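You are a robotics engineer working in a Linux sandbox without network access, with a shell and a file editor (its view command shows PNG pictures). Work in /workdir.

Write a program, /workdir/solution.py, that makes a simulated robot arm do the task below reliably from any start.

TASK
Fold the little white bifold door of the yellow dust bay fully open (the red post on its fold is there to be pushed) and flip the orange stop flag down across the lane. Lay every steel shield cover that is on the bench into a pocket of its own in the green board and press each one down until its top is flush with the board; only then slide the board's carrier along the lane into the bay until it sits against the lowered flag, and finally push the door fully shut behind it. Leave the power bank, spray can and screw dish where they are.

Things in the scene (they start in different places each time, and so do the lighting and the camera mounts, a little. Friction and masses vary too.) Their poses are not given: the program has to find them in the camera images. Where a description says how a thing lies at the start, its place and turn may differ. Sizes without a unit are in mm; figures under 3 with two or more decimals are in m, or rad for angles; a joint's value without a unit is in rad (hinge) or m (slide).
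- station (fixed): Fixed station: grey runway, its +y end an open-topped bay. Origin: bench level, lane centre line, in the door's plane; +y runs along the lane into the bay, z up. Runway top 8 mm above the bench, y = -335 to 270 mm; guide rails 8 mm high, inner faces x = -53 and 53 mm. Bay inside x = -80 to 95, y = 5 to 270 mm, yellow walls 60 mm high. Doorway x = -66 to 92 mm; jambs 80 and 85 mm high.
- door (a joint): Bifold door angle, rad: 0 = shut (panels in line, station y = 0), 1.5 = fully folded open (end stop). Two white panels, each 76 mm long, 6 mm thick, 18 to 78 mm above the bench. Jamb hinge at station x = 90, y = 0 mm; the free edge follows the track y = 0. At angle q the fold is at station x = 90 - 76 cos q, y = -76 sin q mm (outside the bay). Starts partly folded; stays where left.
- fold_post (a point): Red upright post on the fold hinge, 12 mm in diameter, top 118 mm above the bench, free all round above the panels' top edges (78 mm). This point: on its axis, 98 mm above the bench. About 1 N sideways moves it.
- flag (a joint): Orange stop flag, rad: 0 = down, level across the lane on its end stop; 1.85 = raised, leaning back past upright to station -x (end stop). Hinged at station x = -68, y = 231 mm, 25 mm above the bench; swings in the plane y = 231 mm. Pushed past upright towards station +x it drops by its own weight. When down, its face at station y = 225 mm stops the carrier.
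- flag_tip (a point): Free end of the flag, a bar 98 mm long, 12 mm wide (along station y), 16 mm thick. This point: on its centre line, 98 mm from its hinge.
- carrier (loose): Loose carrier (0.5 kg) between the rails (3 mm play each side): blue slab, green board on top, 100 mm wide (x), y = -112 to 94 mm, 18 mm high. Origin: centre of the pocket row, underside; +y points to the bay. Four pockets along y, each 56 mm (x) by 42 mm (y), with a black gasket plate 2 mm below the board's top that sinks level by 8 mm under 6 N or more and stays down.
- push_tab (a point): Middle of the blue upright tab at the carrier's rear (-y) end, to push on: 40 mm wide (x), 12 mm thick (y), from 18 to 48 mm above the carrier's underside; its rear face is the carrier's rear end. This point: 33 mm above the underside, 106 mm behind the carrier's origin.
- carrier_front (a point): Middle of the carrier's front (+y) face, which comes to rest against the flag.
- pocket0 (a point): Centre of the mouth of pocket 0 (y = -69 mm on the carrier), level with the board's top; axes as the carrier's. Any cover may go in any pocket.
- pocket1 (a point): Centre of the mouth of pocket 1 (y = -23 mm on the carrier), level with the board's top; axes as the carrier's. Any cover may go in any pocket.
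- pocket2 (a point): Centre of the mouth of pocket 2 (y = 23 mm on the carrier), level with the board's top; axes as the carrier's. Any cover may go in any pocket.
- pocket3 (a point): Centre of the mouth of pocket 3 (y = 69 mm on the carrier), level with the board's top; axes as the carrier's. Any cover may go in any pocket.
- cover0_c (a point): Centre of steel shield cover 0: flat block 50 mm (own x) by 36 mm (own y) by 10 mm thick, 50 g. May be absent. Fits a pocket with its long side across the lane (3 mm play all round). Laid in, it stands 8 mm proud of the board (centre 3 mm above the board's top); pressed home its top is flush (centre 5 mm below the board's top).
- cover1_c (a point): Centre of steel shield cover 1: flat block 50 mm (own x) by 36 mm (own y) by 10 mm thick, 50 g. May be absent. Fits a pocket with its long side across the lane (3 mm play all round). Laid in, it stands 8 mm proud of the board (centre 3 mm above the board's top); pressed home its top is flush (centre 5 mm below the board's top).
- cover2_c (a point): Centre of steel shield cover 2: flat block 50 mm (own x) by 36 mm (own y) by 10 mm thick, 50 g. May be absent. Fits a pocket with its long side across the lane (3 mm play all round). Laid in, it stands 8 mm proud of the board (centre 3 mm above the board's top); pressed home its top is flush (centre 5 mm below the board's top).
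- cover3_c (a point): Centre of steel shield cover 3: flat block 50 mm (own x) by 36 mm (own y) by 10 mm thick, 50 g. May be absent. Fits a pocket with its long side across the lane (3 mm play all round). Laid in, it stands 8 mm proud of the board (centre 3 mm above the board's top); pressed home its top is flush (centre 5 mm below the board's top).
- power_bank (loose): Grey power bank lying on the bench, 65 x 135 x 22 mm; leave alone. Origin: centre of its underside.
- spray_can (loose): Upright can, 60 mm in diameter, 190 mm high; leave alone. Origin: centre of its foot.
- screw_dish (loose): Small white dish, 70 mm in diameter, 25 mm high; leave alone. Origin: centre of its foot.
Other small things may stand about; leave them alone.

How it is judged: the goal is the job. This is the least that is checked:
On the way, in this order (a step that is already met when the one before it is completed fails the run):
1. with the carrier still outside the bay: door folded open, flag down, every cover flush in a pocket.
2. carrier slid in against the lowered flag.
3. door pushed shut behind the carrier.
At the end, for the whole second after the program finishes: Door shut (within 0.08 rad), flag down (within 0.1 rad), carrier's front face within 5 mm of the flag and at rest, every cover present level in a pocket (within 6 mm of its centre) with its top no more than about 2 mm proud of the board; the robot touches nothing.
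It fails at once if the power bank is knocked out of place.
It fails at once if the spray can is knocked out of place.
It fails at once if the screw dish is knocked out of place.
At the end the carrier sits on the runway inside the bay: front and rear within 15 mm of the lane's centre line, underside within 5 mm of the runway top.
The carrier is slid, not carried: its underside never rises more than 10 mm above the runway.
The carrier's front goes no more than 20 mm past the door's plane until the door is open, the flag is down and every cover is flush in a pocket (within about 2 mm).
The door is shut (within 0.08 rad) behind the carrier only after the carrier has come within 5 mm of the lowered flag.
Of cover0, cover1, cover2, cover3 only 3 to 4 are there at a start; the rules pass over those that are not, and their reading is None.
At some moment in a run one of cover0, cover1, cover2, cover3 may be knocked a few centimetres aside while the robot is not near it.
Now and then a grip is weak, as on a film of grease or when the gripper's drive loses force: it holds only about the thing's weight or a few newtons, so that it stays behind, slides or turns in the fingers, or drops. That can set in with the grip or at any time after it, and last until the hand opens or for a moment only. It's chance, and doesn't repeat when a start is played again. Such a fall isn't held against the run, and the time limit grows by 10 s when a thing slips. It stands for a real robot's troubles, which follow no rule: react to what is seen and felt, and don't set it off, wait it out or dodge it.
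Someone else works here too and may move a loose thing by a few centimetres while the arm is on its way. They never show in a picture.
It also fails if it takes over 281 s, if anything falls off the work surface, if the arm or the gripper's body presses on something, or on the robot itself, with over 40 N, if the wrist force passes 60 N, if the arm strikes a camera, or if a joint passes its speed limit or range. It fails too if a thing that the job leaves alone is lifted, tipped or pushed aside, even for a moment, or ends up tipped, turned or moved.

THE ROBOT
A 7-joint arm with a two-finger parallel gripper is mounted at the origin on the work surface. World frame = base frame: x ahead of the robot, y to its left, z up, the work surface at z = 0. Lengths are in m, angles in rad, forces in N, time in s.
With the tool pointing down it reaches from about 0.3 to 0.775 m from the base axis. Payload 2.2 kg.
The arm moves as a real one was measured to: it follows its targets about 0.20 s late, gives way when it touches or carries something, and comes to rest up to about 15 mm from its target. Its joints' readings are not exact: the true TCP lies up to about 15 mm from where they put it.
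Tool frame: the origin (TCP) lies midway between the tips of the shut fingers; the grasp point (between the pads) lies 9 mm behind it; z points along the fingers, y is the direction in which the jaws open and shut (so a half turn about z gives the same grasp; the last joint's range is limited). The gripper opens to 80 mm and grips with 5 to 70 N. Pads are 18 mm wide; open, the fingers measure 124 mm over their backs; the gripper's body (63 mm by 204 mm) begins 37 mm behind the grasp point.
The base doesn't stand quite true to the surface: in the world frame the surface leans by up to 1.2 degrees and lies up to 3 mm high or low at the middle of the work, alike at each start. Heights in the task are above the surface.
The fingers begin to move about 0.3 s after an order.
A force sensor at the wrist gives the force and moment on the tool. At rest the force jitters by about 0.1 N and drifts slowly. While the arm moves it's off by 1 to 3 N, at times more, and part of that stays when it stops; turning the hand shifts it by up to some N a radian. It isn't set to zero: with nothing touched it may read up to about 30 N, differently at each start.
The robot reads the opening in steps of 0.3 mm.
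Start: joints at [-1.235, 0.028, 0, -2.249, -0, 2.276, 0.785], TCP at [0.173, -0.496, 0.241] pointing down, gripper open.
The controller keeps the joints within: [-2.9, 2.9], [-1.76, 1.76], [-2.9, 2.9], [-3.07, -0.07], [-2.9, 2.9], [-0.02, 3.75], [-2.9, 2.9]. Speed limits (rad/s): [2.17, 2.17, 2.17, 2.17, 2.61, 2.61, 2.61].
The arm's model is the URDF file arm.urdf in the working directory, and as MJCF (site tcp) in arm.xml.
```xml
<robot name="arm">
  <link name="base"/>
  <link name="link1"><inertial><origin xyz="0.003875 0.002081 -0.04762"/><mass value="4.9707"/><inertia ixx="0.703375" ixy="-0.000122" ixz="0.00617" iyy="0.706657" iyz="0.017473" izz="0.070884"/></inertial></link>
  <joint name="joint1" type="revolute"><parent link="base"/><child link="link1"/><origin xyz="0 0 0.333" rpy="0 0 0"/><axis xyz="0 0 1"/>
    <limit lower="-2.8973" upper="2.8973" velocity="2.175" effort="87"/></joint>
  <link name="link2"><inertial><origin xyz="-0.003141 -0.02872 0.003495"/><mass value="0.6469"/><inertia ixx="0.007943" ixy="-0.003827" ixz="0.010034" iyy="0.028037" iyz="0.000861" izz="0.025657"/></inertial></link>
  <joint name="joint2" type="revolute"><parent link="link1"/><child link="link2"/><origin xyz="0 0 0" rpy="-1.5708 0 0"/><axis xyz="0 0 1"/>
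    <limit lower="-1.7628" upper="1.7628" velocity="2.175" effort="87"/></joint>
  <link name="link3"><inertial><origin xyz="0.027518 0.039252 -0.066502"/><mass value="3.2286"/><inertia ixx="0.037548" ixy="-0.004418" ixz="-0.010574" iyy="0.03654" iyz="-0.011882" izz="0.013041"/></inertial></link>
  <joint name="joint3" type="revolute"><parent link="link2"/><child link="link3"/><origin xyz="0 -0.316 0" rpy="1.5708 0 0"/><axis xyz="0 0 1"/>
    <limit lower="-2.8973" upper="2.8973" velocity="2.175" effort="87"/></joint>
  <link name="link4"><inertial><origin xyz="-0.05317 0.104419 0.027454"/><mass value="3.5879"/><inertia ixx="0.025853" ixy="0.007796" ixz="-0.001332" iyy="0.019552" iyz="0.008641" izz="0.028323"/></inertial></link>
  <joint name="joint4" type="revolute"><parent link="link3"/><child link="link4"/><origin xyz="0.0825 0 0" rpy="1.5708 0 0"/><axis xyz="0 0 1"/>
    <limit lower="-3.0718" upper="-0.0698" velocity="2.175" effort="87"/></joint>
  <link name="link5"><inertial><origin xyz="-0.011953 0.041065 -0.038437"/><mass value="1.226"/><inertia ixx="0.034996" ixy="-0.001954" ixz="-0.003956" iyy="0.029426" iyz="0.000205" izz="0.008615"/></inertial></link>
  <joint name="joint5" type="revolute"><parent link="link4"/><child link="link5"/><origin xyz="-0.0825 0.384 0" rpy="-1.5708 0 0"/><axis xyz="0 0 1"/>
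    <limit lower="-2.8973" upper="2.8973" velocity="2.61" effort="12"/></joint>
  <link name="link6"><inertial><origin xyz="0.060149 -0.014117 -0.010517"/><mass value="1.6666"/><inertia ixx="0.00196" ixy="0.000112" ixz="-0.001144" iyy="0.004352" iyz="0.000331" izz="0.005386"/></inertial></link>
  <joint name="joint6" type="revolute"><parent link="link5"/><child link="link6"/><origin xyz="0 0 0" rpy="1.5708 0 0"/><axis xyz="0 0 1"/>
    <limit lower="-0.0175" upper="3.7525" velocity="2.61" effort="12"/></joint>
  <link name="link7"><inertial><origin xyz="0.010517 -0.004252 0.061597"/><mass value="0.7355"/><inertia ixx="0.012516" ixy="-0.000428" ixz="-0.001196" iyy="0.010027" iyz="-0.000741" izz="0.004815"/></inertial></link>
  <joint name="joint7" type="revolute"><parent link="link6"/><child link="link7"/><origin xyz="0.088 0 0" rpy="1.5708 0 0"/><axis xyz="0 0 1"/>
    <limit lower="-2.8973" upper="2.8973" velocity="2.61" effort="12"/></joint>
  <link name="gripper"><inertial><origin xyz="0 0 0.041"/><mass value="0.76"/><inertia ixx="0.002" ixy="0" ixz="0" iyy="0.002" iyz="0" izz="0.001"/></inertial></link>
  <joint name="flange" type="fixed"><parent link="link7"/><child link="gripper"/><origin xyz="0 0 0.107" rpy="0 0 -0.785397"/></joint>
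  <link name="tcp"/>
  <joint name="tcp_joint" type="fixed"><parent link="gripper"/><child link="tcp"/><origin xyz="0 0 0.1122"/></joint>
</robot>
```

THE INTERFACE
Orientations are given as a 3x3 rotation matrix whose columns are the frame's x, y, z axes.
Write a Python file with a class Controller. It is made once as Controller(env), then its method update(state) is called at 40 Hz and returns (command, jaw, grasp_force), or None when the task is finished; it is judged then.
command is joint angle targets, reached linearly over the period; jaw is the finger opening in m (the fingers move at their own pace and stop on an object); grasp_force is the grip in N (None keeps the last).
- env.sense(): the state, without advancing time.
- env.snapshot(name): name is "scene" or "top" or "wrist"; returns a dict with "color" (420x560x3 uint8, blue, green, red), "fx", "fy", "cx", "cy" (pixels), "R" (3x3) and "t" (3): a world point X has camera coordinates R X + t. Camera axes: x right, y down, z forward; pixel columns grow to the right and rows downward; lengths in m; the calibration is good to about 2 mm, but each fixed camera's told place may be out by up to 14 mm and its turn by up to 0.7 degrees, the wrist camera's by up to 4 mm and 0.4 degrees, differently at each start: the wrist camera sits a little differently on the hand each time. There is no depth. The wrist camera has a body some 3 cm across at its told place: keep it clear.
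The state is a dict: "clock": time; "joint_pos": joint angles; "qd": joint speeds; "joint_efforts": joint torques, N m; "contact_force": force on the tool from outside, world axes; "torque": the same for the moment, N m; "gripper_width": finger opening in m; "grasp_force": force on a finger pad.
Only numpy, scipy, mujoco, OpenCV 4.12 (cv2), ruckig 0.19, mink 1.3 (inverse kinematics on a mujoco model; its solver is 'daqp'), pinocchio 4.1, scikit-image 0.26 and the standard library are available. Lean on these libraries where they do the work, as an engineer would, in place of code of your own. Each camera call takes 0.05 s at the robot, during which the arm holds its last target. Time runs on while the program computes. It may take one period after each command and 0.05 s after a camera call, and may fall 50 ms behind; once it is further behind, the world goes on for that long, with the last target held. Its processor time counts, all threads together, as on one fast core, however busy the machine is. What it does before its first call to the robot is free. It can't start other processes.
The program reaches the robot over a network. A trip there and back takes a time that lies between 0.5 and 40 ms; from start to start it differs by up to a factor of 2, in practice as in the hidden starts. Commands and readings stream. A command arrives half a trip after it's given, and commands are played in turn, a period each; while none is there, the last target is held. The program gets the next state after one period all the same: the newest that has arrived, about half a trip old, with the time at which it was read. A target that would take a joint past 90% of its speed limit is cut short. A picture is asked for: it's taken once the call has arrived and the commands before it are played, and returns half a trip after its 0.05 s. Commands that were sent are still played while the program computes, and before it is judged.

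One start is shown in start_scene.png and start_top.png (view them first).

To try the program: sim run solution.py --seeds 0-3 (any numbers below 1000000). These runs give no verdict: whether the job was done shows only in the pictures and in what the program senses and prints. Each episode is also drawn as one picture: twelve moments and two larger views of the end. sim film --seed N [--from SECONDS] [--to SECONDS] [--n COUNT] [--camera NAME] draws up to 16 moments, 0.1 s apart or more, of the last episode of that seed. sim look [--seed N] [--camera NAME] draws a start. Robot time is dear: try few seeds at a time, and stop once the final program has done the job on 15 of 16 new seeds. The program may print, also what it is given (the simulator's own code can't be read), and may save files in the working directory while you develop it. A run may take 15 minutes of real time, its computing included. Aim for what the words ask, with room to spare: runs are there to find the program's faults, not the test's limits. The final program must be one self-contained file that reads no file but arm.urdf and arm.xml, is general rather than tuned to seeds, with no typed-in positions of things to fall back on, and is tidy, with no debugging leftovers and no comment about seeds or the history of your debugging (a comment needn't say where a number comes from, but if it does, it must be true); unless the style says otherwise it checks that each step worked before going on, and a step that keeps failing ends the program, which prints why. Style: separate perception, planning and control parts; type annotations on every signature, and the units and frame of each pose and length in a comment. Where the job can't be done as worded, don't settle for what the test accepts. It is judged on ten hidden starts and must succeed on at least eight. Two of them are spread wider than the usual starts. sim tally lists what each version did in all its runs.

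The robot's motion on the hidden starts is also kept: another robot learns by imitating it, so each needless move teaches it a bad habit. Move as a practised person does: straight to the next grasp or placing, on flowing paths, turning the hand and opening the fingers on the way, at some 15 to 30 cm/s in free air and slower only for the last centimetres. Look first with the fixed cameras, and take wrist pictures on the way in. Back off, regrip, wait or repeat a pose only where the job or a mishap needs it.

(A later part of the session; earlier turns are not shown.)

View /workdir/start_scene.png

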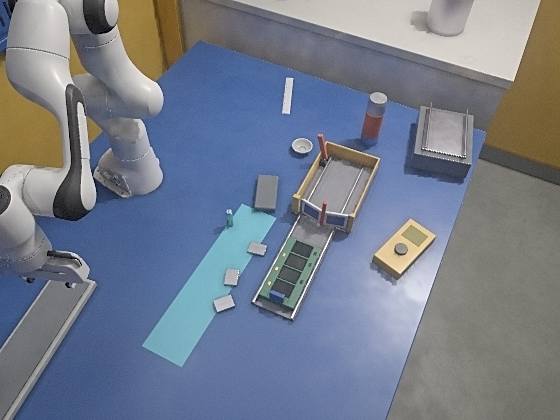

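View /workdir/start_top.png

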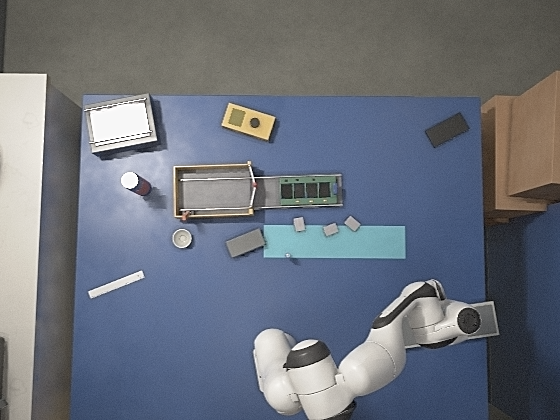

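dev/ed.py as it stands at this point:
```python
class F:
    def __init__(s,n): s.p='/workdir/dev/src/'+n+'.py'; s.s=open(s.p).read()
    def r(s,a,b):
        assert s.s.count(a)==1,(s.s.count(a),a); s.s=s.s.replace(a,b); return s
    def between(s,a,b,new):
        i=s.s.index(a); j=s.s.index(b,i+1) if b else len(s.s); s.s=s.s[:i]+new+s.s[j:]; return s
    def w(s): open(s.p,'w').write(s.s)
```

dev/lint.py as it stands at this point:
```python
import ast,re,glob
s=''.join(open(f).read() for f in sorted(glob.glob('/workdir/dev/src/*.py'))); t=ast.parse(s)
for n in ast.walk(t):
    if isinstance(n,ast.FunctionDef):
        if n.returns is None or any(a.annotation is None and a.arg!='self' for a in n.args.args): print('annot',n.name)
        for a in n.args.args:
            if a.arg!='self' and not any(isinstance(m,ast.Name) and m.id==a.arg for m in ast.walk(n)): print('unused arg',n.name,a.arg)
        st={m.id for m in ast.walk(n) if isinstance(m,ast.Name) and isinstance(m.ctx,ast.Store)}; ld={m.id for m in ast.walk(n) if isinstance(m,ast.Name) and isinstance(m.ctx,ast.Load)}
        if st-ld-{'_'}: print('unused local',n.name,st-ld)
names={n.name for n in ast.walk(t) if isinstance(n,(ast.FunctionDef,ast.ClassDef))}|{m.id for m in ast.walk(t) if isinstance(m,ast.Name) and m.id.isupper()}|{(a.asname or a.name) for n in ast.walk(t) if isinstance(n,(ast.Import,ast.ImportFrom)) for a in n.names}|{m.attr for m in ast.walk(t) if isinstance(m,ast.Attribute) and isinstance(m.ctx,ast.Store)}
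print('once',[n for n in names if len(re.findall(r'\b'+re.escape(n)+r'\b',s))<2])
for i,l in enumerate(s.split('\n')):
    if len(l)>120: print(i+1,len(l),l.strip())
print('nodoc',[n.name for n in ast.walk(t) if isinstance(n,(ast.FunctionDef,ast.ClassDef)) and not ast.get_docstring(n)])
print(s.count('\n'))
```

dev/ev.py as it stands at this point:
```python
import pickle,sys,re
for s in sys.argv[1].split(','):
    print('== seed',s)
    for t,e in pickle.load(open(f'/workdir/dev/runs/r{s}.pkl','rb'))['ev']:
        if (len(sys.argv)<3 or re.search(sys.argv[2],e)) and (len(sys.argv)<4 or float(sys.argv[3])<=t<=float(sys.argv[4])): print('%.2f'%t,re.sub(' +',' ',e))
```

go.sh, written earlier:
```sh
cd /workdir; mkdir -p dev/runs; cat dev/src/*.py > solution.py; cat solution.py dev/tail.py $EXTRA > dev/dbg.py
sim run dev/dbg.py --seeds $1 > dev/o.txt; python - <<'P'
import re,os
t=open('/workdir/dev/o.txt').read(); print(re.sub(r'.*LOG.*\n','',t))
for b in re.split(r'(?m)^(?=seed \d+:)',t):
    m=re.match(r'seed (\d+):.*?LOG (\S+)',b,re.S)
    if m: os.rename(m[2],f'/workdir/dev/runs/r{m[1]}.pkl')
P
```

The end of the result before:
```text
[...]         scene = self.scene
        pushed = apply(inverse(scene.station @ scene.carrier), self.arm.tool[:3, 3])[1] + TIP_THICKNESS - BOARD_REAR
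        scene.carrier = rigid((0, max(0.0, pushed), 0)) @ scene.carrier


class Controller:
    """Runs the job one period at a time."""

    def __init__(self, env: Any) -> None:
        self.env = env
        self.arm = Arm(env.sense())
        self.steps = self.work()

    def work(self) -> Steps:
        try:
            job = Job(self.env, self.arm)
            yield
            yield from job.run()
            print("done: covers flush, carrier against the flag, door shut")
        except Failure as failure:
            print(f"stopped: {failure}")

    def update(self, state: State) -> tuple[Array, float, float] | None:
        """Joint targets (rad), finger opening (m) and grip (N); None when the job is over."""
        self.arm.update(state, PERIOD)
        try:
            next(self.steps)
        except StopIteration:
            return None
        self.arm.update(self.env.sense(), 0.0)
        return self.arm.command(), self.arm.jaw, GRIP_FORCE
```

```bash
cd /workdir && cat > dev/e18.py <<'E'
from ed import F
F('4_ctrl').r('''                elif scene.loose:
                    yield from self.transfer()
''','''                elif Pocket.EMPTY not in scene.pockets:
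                    scene.loose.clear()  # there are never more covers than pockets
                    return
                elif scene.loose:
                    yield from self.transfer()
''').r('''        if Pocket.EMPTY not in self.scene.pockets:
            raise Failure("a cover is left over with no pocket free")
''','').r('''        """Measure how the held cover sits between the pads, unless something hides its front edge."""
        to_station, outline = inverse(self.scene.station), COVER.moved(self.held).corners()[1::2]
''','''        """Measure how the held cover sits between the pads, unless something hides its front edge."""
        to_station, outline = inverse(self.scene.station), apply(self.held, rectangle(*np.array(COVER_SIZE) / 2))
''').r('''        def tips(height: float) -> Array:
''','''        def tips(height: float) -> Array:
            """Path coordinates with the fingertips `height` over the board, in the middle of the pocket."""
''').r('''        def rear() -> float:
''','''        def rear() -> float:
            """The carrier's rear end, station y."""
''').r('''speed: float) -> None:
            frozen''','''speed: float) -> None:
            """Follow the post's arc from one door angle to another."""
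            frozen''').r("        hover = 0.018\n","        hover = 0.018  # over the pocket, where the last corrections are made\n").w()
E
PYTHONPATH=dev python dev/e18.py; python dev/lint.py | grep -v nodoc; EXTRA=dev/inj.py bash dev/go.sh 7; python dev/ev.py 7 '!!|INJ|seated|pressed|grip|held|> ' | cut -c1-150
```

```text
once ['__post_init__', 'max_acceleration', 'annotations', 'Controller', 'max_velocity', 'max_jerk', 'target_position']
2021
seed 7: ran (77.2 s, 0.12 s of it while the program computed)
  peaks (forces smoothed over 0.04 s; joint_speed as a share of its limit): {'wrist_N': 13.3, 'joint_speed': 0.61}; upsets: ['cover1 knocked at 31.2 s']
  printed:
    5.4 trying again: the cover slipped out of the fingers
    19.6 trying again: the cover slipped out of the fingers
    34.3 trying again: the cover slipped out of the fingers
    44.2 trying again: the cover slipped out of the fingers
    52.3 trying again: the cover does not go down
    75.7 done: covers flush, carrier against the flag, door shut
seed 7 drawn, picture: /workdir/pics/film_41_7.png
1 run

== seed 7
0.27 > approach [] [ 172.9 -495.4 240.8]
1.48 > take [] [ 312.5 -433.9 84.8]
3.25  grip 50 66 ground -0.4
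3.25 > lay_in [] [ 341.9 -426.8 -0.4]
3.27  held [-0.5 0. -8.8] ('[ 0.7 0.1 -8.8]', 0.0, 0.2)
4.75 INJECT 0
5.15  held [ 0.7 0.1 -8.8] None
5.38 !! trying again: the cover slipped out of the fingers
5.38 > recover [] [522.1 -54.3 44.3]
7.30 > approach [] [520.3 -53.4 175. ]
8.18 > take [] [ 447. -131.4 85.8]
9.88  grip 50 66 ground 0.5
9.88 > lay_in [] [ 421.1 -154.6 3.6]
9.90  held [ 0.2 0. -7.9] ('[ 1.1 0.6 -7.9]', 0.1, -0.1)
10.93  held [ 1.1 0.6 -7.9] ('[ 1.1 0.6 -7.9]', 0.1, -0.1)
11.38  held [ 1.1 0.6 -7.9] ('[ 1.1 0.6 -7.9]', 0.1, -0.1)
12.76 > press [3] [568.4 27. 32.4]
13.13  seated 3 [0.4 0.2 8. ][ 0. -0. 0.6] [0, 74, 50, 127] [False, False, False, True]
14.33  pressed [ 0.1 68.7 0.2]
14.48 > approach [] [568.5 25.2 33.4]
16.48 > take [] [ 460.1 -273.7 56.2]
18.11  grip 50 66 ground 2.0
18.11 > lay_in [] [ 454.9 -280.7 2.3]
18.13  held [ 0.3 0. -8.5] ('[ 1.3 0.8 -8.5]', 0.1, -0.3)
18.93 INJECT 1
19.13  held [ 1.3 0.8 -8.5] ('[ 1.3 0.8 -8.5]', 0.1, -0.3)
19.56 !! trying again: the cover slipped out of the fingers
19.56 > recover [] [ 557.3 -115.4 75.3]
20.54 > approach [] [ 558.5 -112.8 86.9]
21.94 > take [] [436.6 -99. 60.6]
23.62  grip 50 66 ground 2.4
23.62 > lay_in [] [419.1 -93.1 4.4]
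23.64  held [-0.5 0. -7.4] ('[ 1.1 0.4 -7.4]', 0.1, 0.2)
25.04  held [ 1.1 0.4 -7.4] ('[ 1.1 0.4 -7.4]', 0.1, 0.2)
25.49  held [ 1.1 0.4 -7.4] ('[ 1.1 0.4 -7.4]', 0.1, 0.2)
26.62 > press [0] [ 560.1 -112.3 31.2]
26.99  seated 0 [1. 1.5 8. ][ 0. -0. 0.4] [130, 73, 0, 0] [True, False, False, False]
28.19  pressed [ -0.2 -69.1 0.8]
28.34 > approach [] [ 559.6 -113.9 31.1]
30.32 > take [] [ 406.6 -363.1 53.2]
32.00  grip 50 66 ground 2.3
32.00 > lay_in [] [ 401.8 -368.1 1. ]
32.02  held [-0.3 0. -8.5] ('[ 0.8 -0.1 -8.5]', 0.0, -0.2)
33.65 INJECT 2
33.67  held [ 0.8 -0.1 -8.5] ('[ 0.8 -0.1 -8.5]', 0.0, -0.2)
34.12  held [ 0.8 -0.1 -8.5] ('[-1.8 -4.2 -8.2]', 11.3, -1.2)
34.27 !! trying again: the cover slipped out of the fingers
34.27 > recover [] [561.7 -23.9 52.4]
35.25 > approach [] [561.8 -20.3 89.8]
35.45 > take [] [560.4 -20.6 88.7]
37.12  grip 50 66 ground 0.3
37.12 > lay_in [] [563.4 -29.8 35.8]
37.15  held [-0.1 0. -4.2] ('[-0.8 0.3 -4.2]', 3.5, -0.8)
37.23  held [-0.8 0.3 -4.2] ('[-0.8 0.3 -4.2]', 3.5, -0.8)
37.38  held [-0.8 0.3 -4.2] ('[-0.8 0.3 -4.2]', 3.5, -0.8)
38.81 > press [2] [565.5 -21.9 34.8]
39.18  seated 2 [0.5 0.6 8.1][ 0.2 -0.1 0.5] [189, 28, 140, 148] [True, False, True, True]
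40.41  pressed [-0.6 24.4 0.4]
40.56 > approach [] [565.6 -21.7 32.8]
41.88 > take [] [492.6 -94.8 62.6]
43.51  grip 36 52 ground 1.1
43.51 > lay_in [] [ 480.3 -104.6 12.1]
43.53  held [-1.9 -0. -7.3] ('[-2.3 0.5 -7.3]', 10.6, -0.2)
43.58 INJECT 3
43.81  held [-2.3 0.5 -7.3] ('[-2.3 0.5 -7.3]', 10.6, -0.2)
44.21 !! trying again: the cover slipped out of the fingers
44.21 > recover [] [532.5 -77.7 52.8]
46.02 > approach [] [530.3 -77.3 173.1]
46.64 > take [] [490.9 -98.1 95.4]
48.34  grip 36 52 ground 0.8
48.34 > lay_in [] [ 480. -104.6 11.3]
48.37  held [-1.9 -0. -7.6] ('[-2.2 0.4 -7.6]', 10.3, 0.0)
48.64  held [-2.2 0.4 -7.6] ('[-2.2 0.4 -7.6]', 10.3, 0.0)
49.09  held [-2.2 0.4 -7.6] ('[-2.2 0.4 -7.6]', 10.3, 0.0)
50.37 > press [1] [562.8 -66.9 33.5]
50.74  seated 1 None [135, 170, 156, 142] [True, True, True, True]
52.22  pressed [ -0.5 -23.4 8.7]
52.32 !! trying again: the cover does not go down
52.32 > recover [] [562.1 -68.7 38.6]
53.32 > approach [] [561.1 -67.8 90.7]
54.67 > take [] [562.3 -65.1 89.2]
56.30  grip 50 66 ground 0.6
56.30 > lay_in [] [560.1 -65.9 35.7]
56.33  held [ 0.8 0. -4. ] ('[ 2.3 0.9 -3.9]', 1.3, 0.1)
56.40  held [ 2.3 0.9 -3.9] ('[ 2.3 0.9 -3.9]', 1.3, 0.1)
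56.55  held [ 2.3 0.9 -3.9] ('[ 2.3 0.9 -3.9]', 1.3, 0.1)
57.62 > press [1] [563.3 -65.9 36. ]
58.00  seated 1 [0.4 0. 8. ][0.2 0. 0.2] [141, 130, 146, 0] [True, True, True, False]
59.35  pressed [ -0.4 -23. -0. ]
59.45 > lower_flag [] [562.3 -68. 30.6]
62.52 > swing_door [1] [519. 386.6 111.2]
65.53 > slide_carrier [] [639.4 69.4 102.1]
70.98 > swing_door [-1] [573.2 151.3 50.8]
75.68 !! done: covers flush, carrier against the flag, door shut
```

```bash
cd /workdir && cat > dev/e19.py <<'E'
from ed import F
F('3_plan').r('''    points = hand.points(width + 0.008)
    points = points[points[:, 2] < -0.01]
''','''    points = hand.points(width + 0.008)
    points = points[points[:, 2] < -0.01]
    footprint = np.vstack([rim_points(rectangle(half_x, 0.018), 0.012) for half_x in (0.025, 0.04)])  # cover frame
''').r('''        if scene.pockets[pocket] is Pocket.EMPTY:
''','''        covered = obstacles.clearance(apply(scene.pocket(pocket, 0.004), footprint)) < 0
        if scene.pockets[pocket] is Pocket.EMPTY and not covered:
''').w()
E
PYTHONPATH=dev python dev/e19.py; python dev/lint.py | grep -v nodoc; python dev/t13.py | grep -c . ; python dev/t13.py | grep -c NO; cat dev/src/*.py > solution.py; md5sum solution.py; sim run solution.py --seeds 100-103
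```

```text
once ['__post_init__', 'max_jerk', 'Controller', 'target_position', 'max_velocity', 'annotations', 'max_acceleration']
2023
74
0
b4ffb34fa34c00d44556a0a81d45dc01  solution.py
seed 100: ran (48.5 s, 0.11 s of it while the program computed)
  peaks (forces smoothed over 0.04 s; joint_speed as a share of its limit): {'wrist_N': 13.1, 'joint_speed': 0.63}; upsets: ['cover3 knocked at 8.1 s']
  printed:
    done: covers flush, carrier against the flag, door shut
seed 101: ran (55.83 s, 0.13 s of it while the program computed)
  peaks (forces smoothed over 0.04 s; joint_speed as a share of its limit): {'wrist_N': 15.3, 'joint_speed': 0.62}; upsets: ['cover0 knocked at 30.4 s']
  printed:
    trying again: the cover slipped out of the fingers
    done: covers flush, carrier against the flag, door shut
seed 102: ran (40.71 s, 0.13 s of it while the program computed)
  peaks (forces smoothed over 0.04 s; joint_speed as a share of its limit): {'wrist_N': 16.43, 'joint_speed': 0.66}; upsets: ['cover0 was moved 26 mm at 1.7 s', 'cover1 knocked at 15.9 s']
  printed:
    done: covers flush, carrier against the flag, door shut
seed 103: ran (51.08 s, 0.12 s of it while the program computed)
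  peaks (forces smoothed over 0.04 s; joint_speed as a share of its limit): {'wrist_N': 13.95, 'joint_speed': 0.63}; upsets: ['cover0 was moved 18 mm at 0.9 s', 'cover2 knocked at 23.4 s']
  printed:
    done: covers flush, carrier against the flag, door shut
seed 100 drawn, picture: /workdir/pics/film_45_100.png
seed 101 drawn, picture: /workdir/pics/film_45_101.png
seed 102 drawn, picture: /workdir/pics/film_45_102.png
seed 103 drawn, picture: /workdir/pics/film_45_103.png
4 run
```

View /workdir/pics/film_45_100.png

View /workdir/pics/film_45_101.png

View /workdir/pics/film_45_102.png

View /workdir/pics/film_45_103.png

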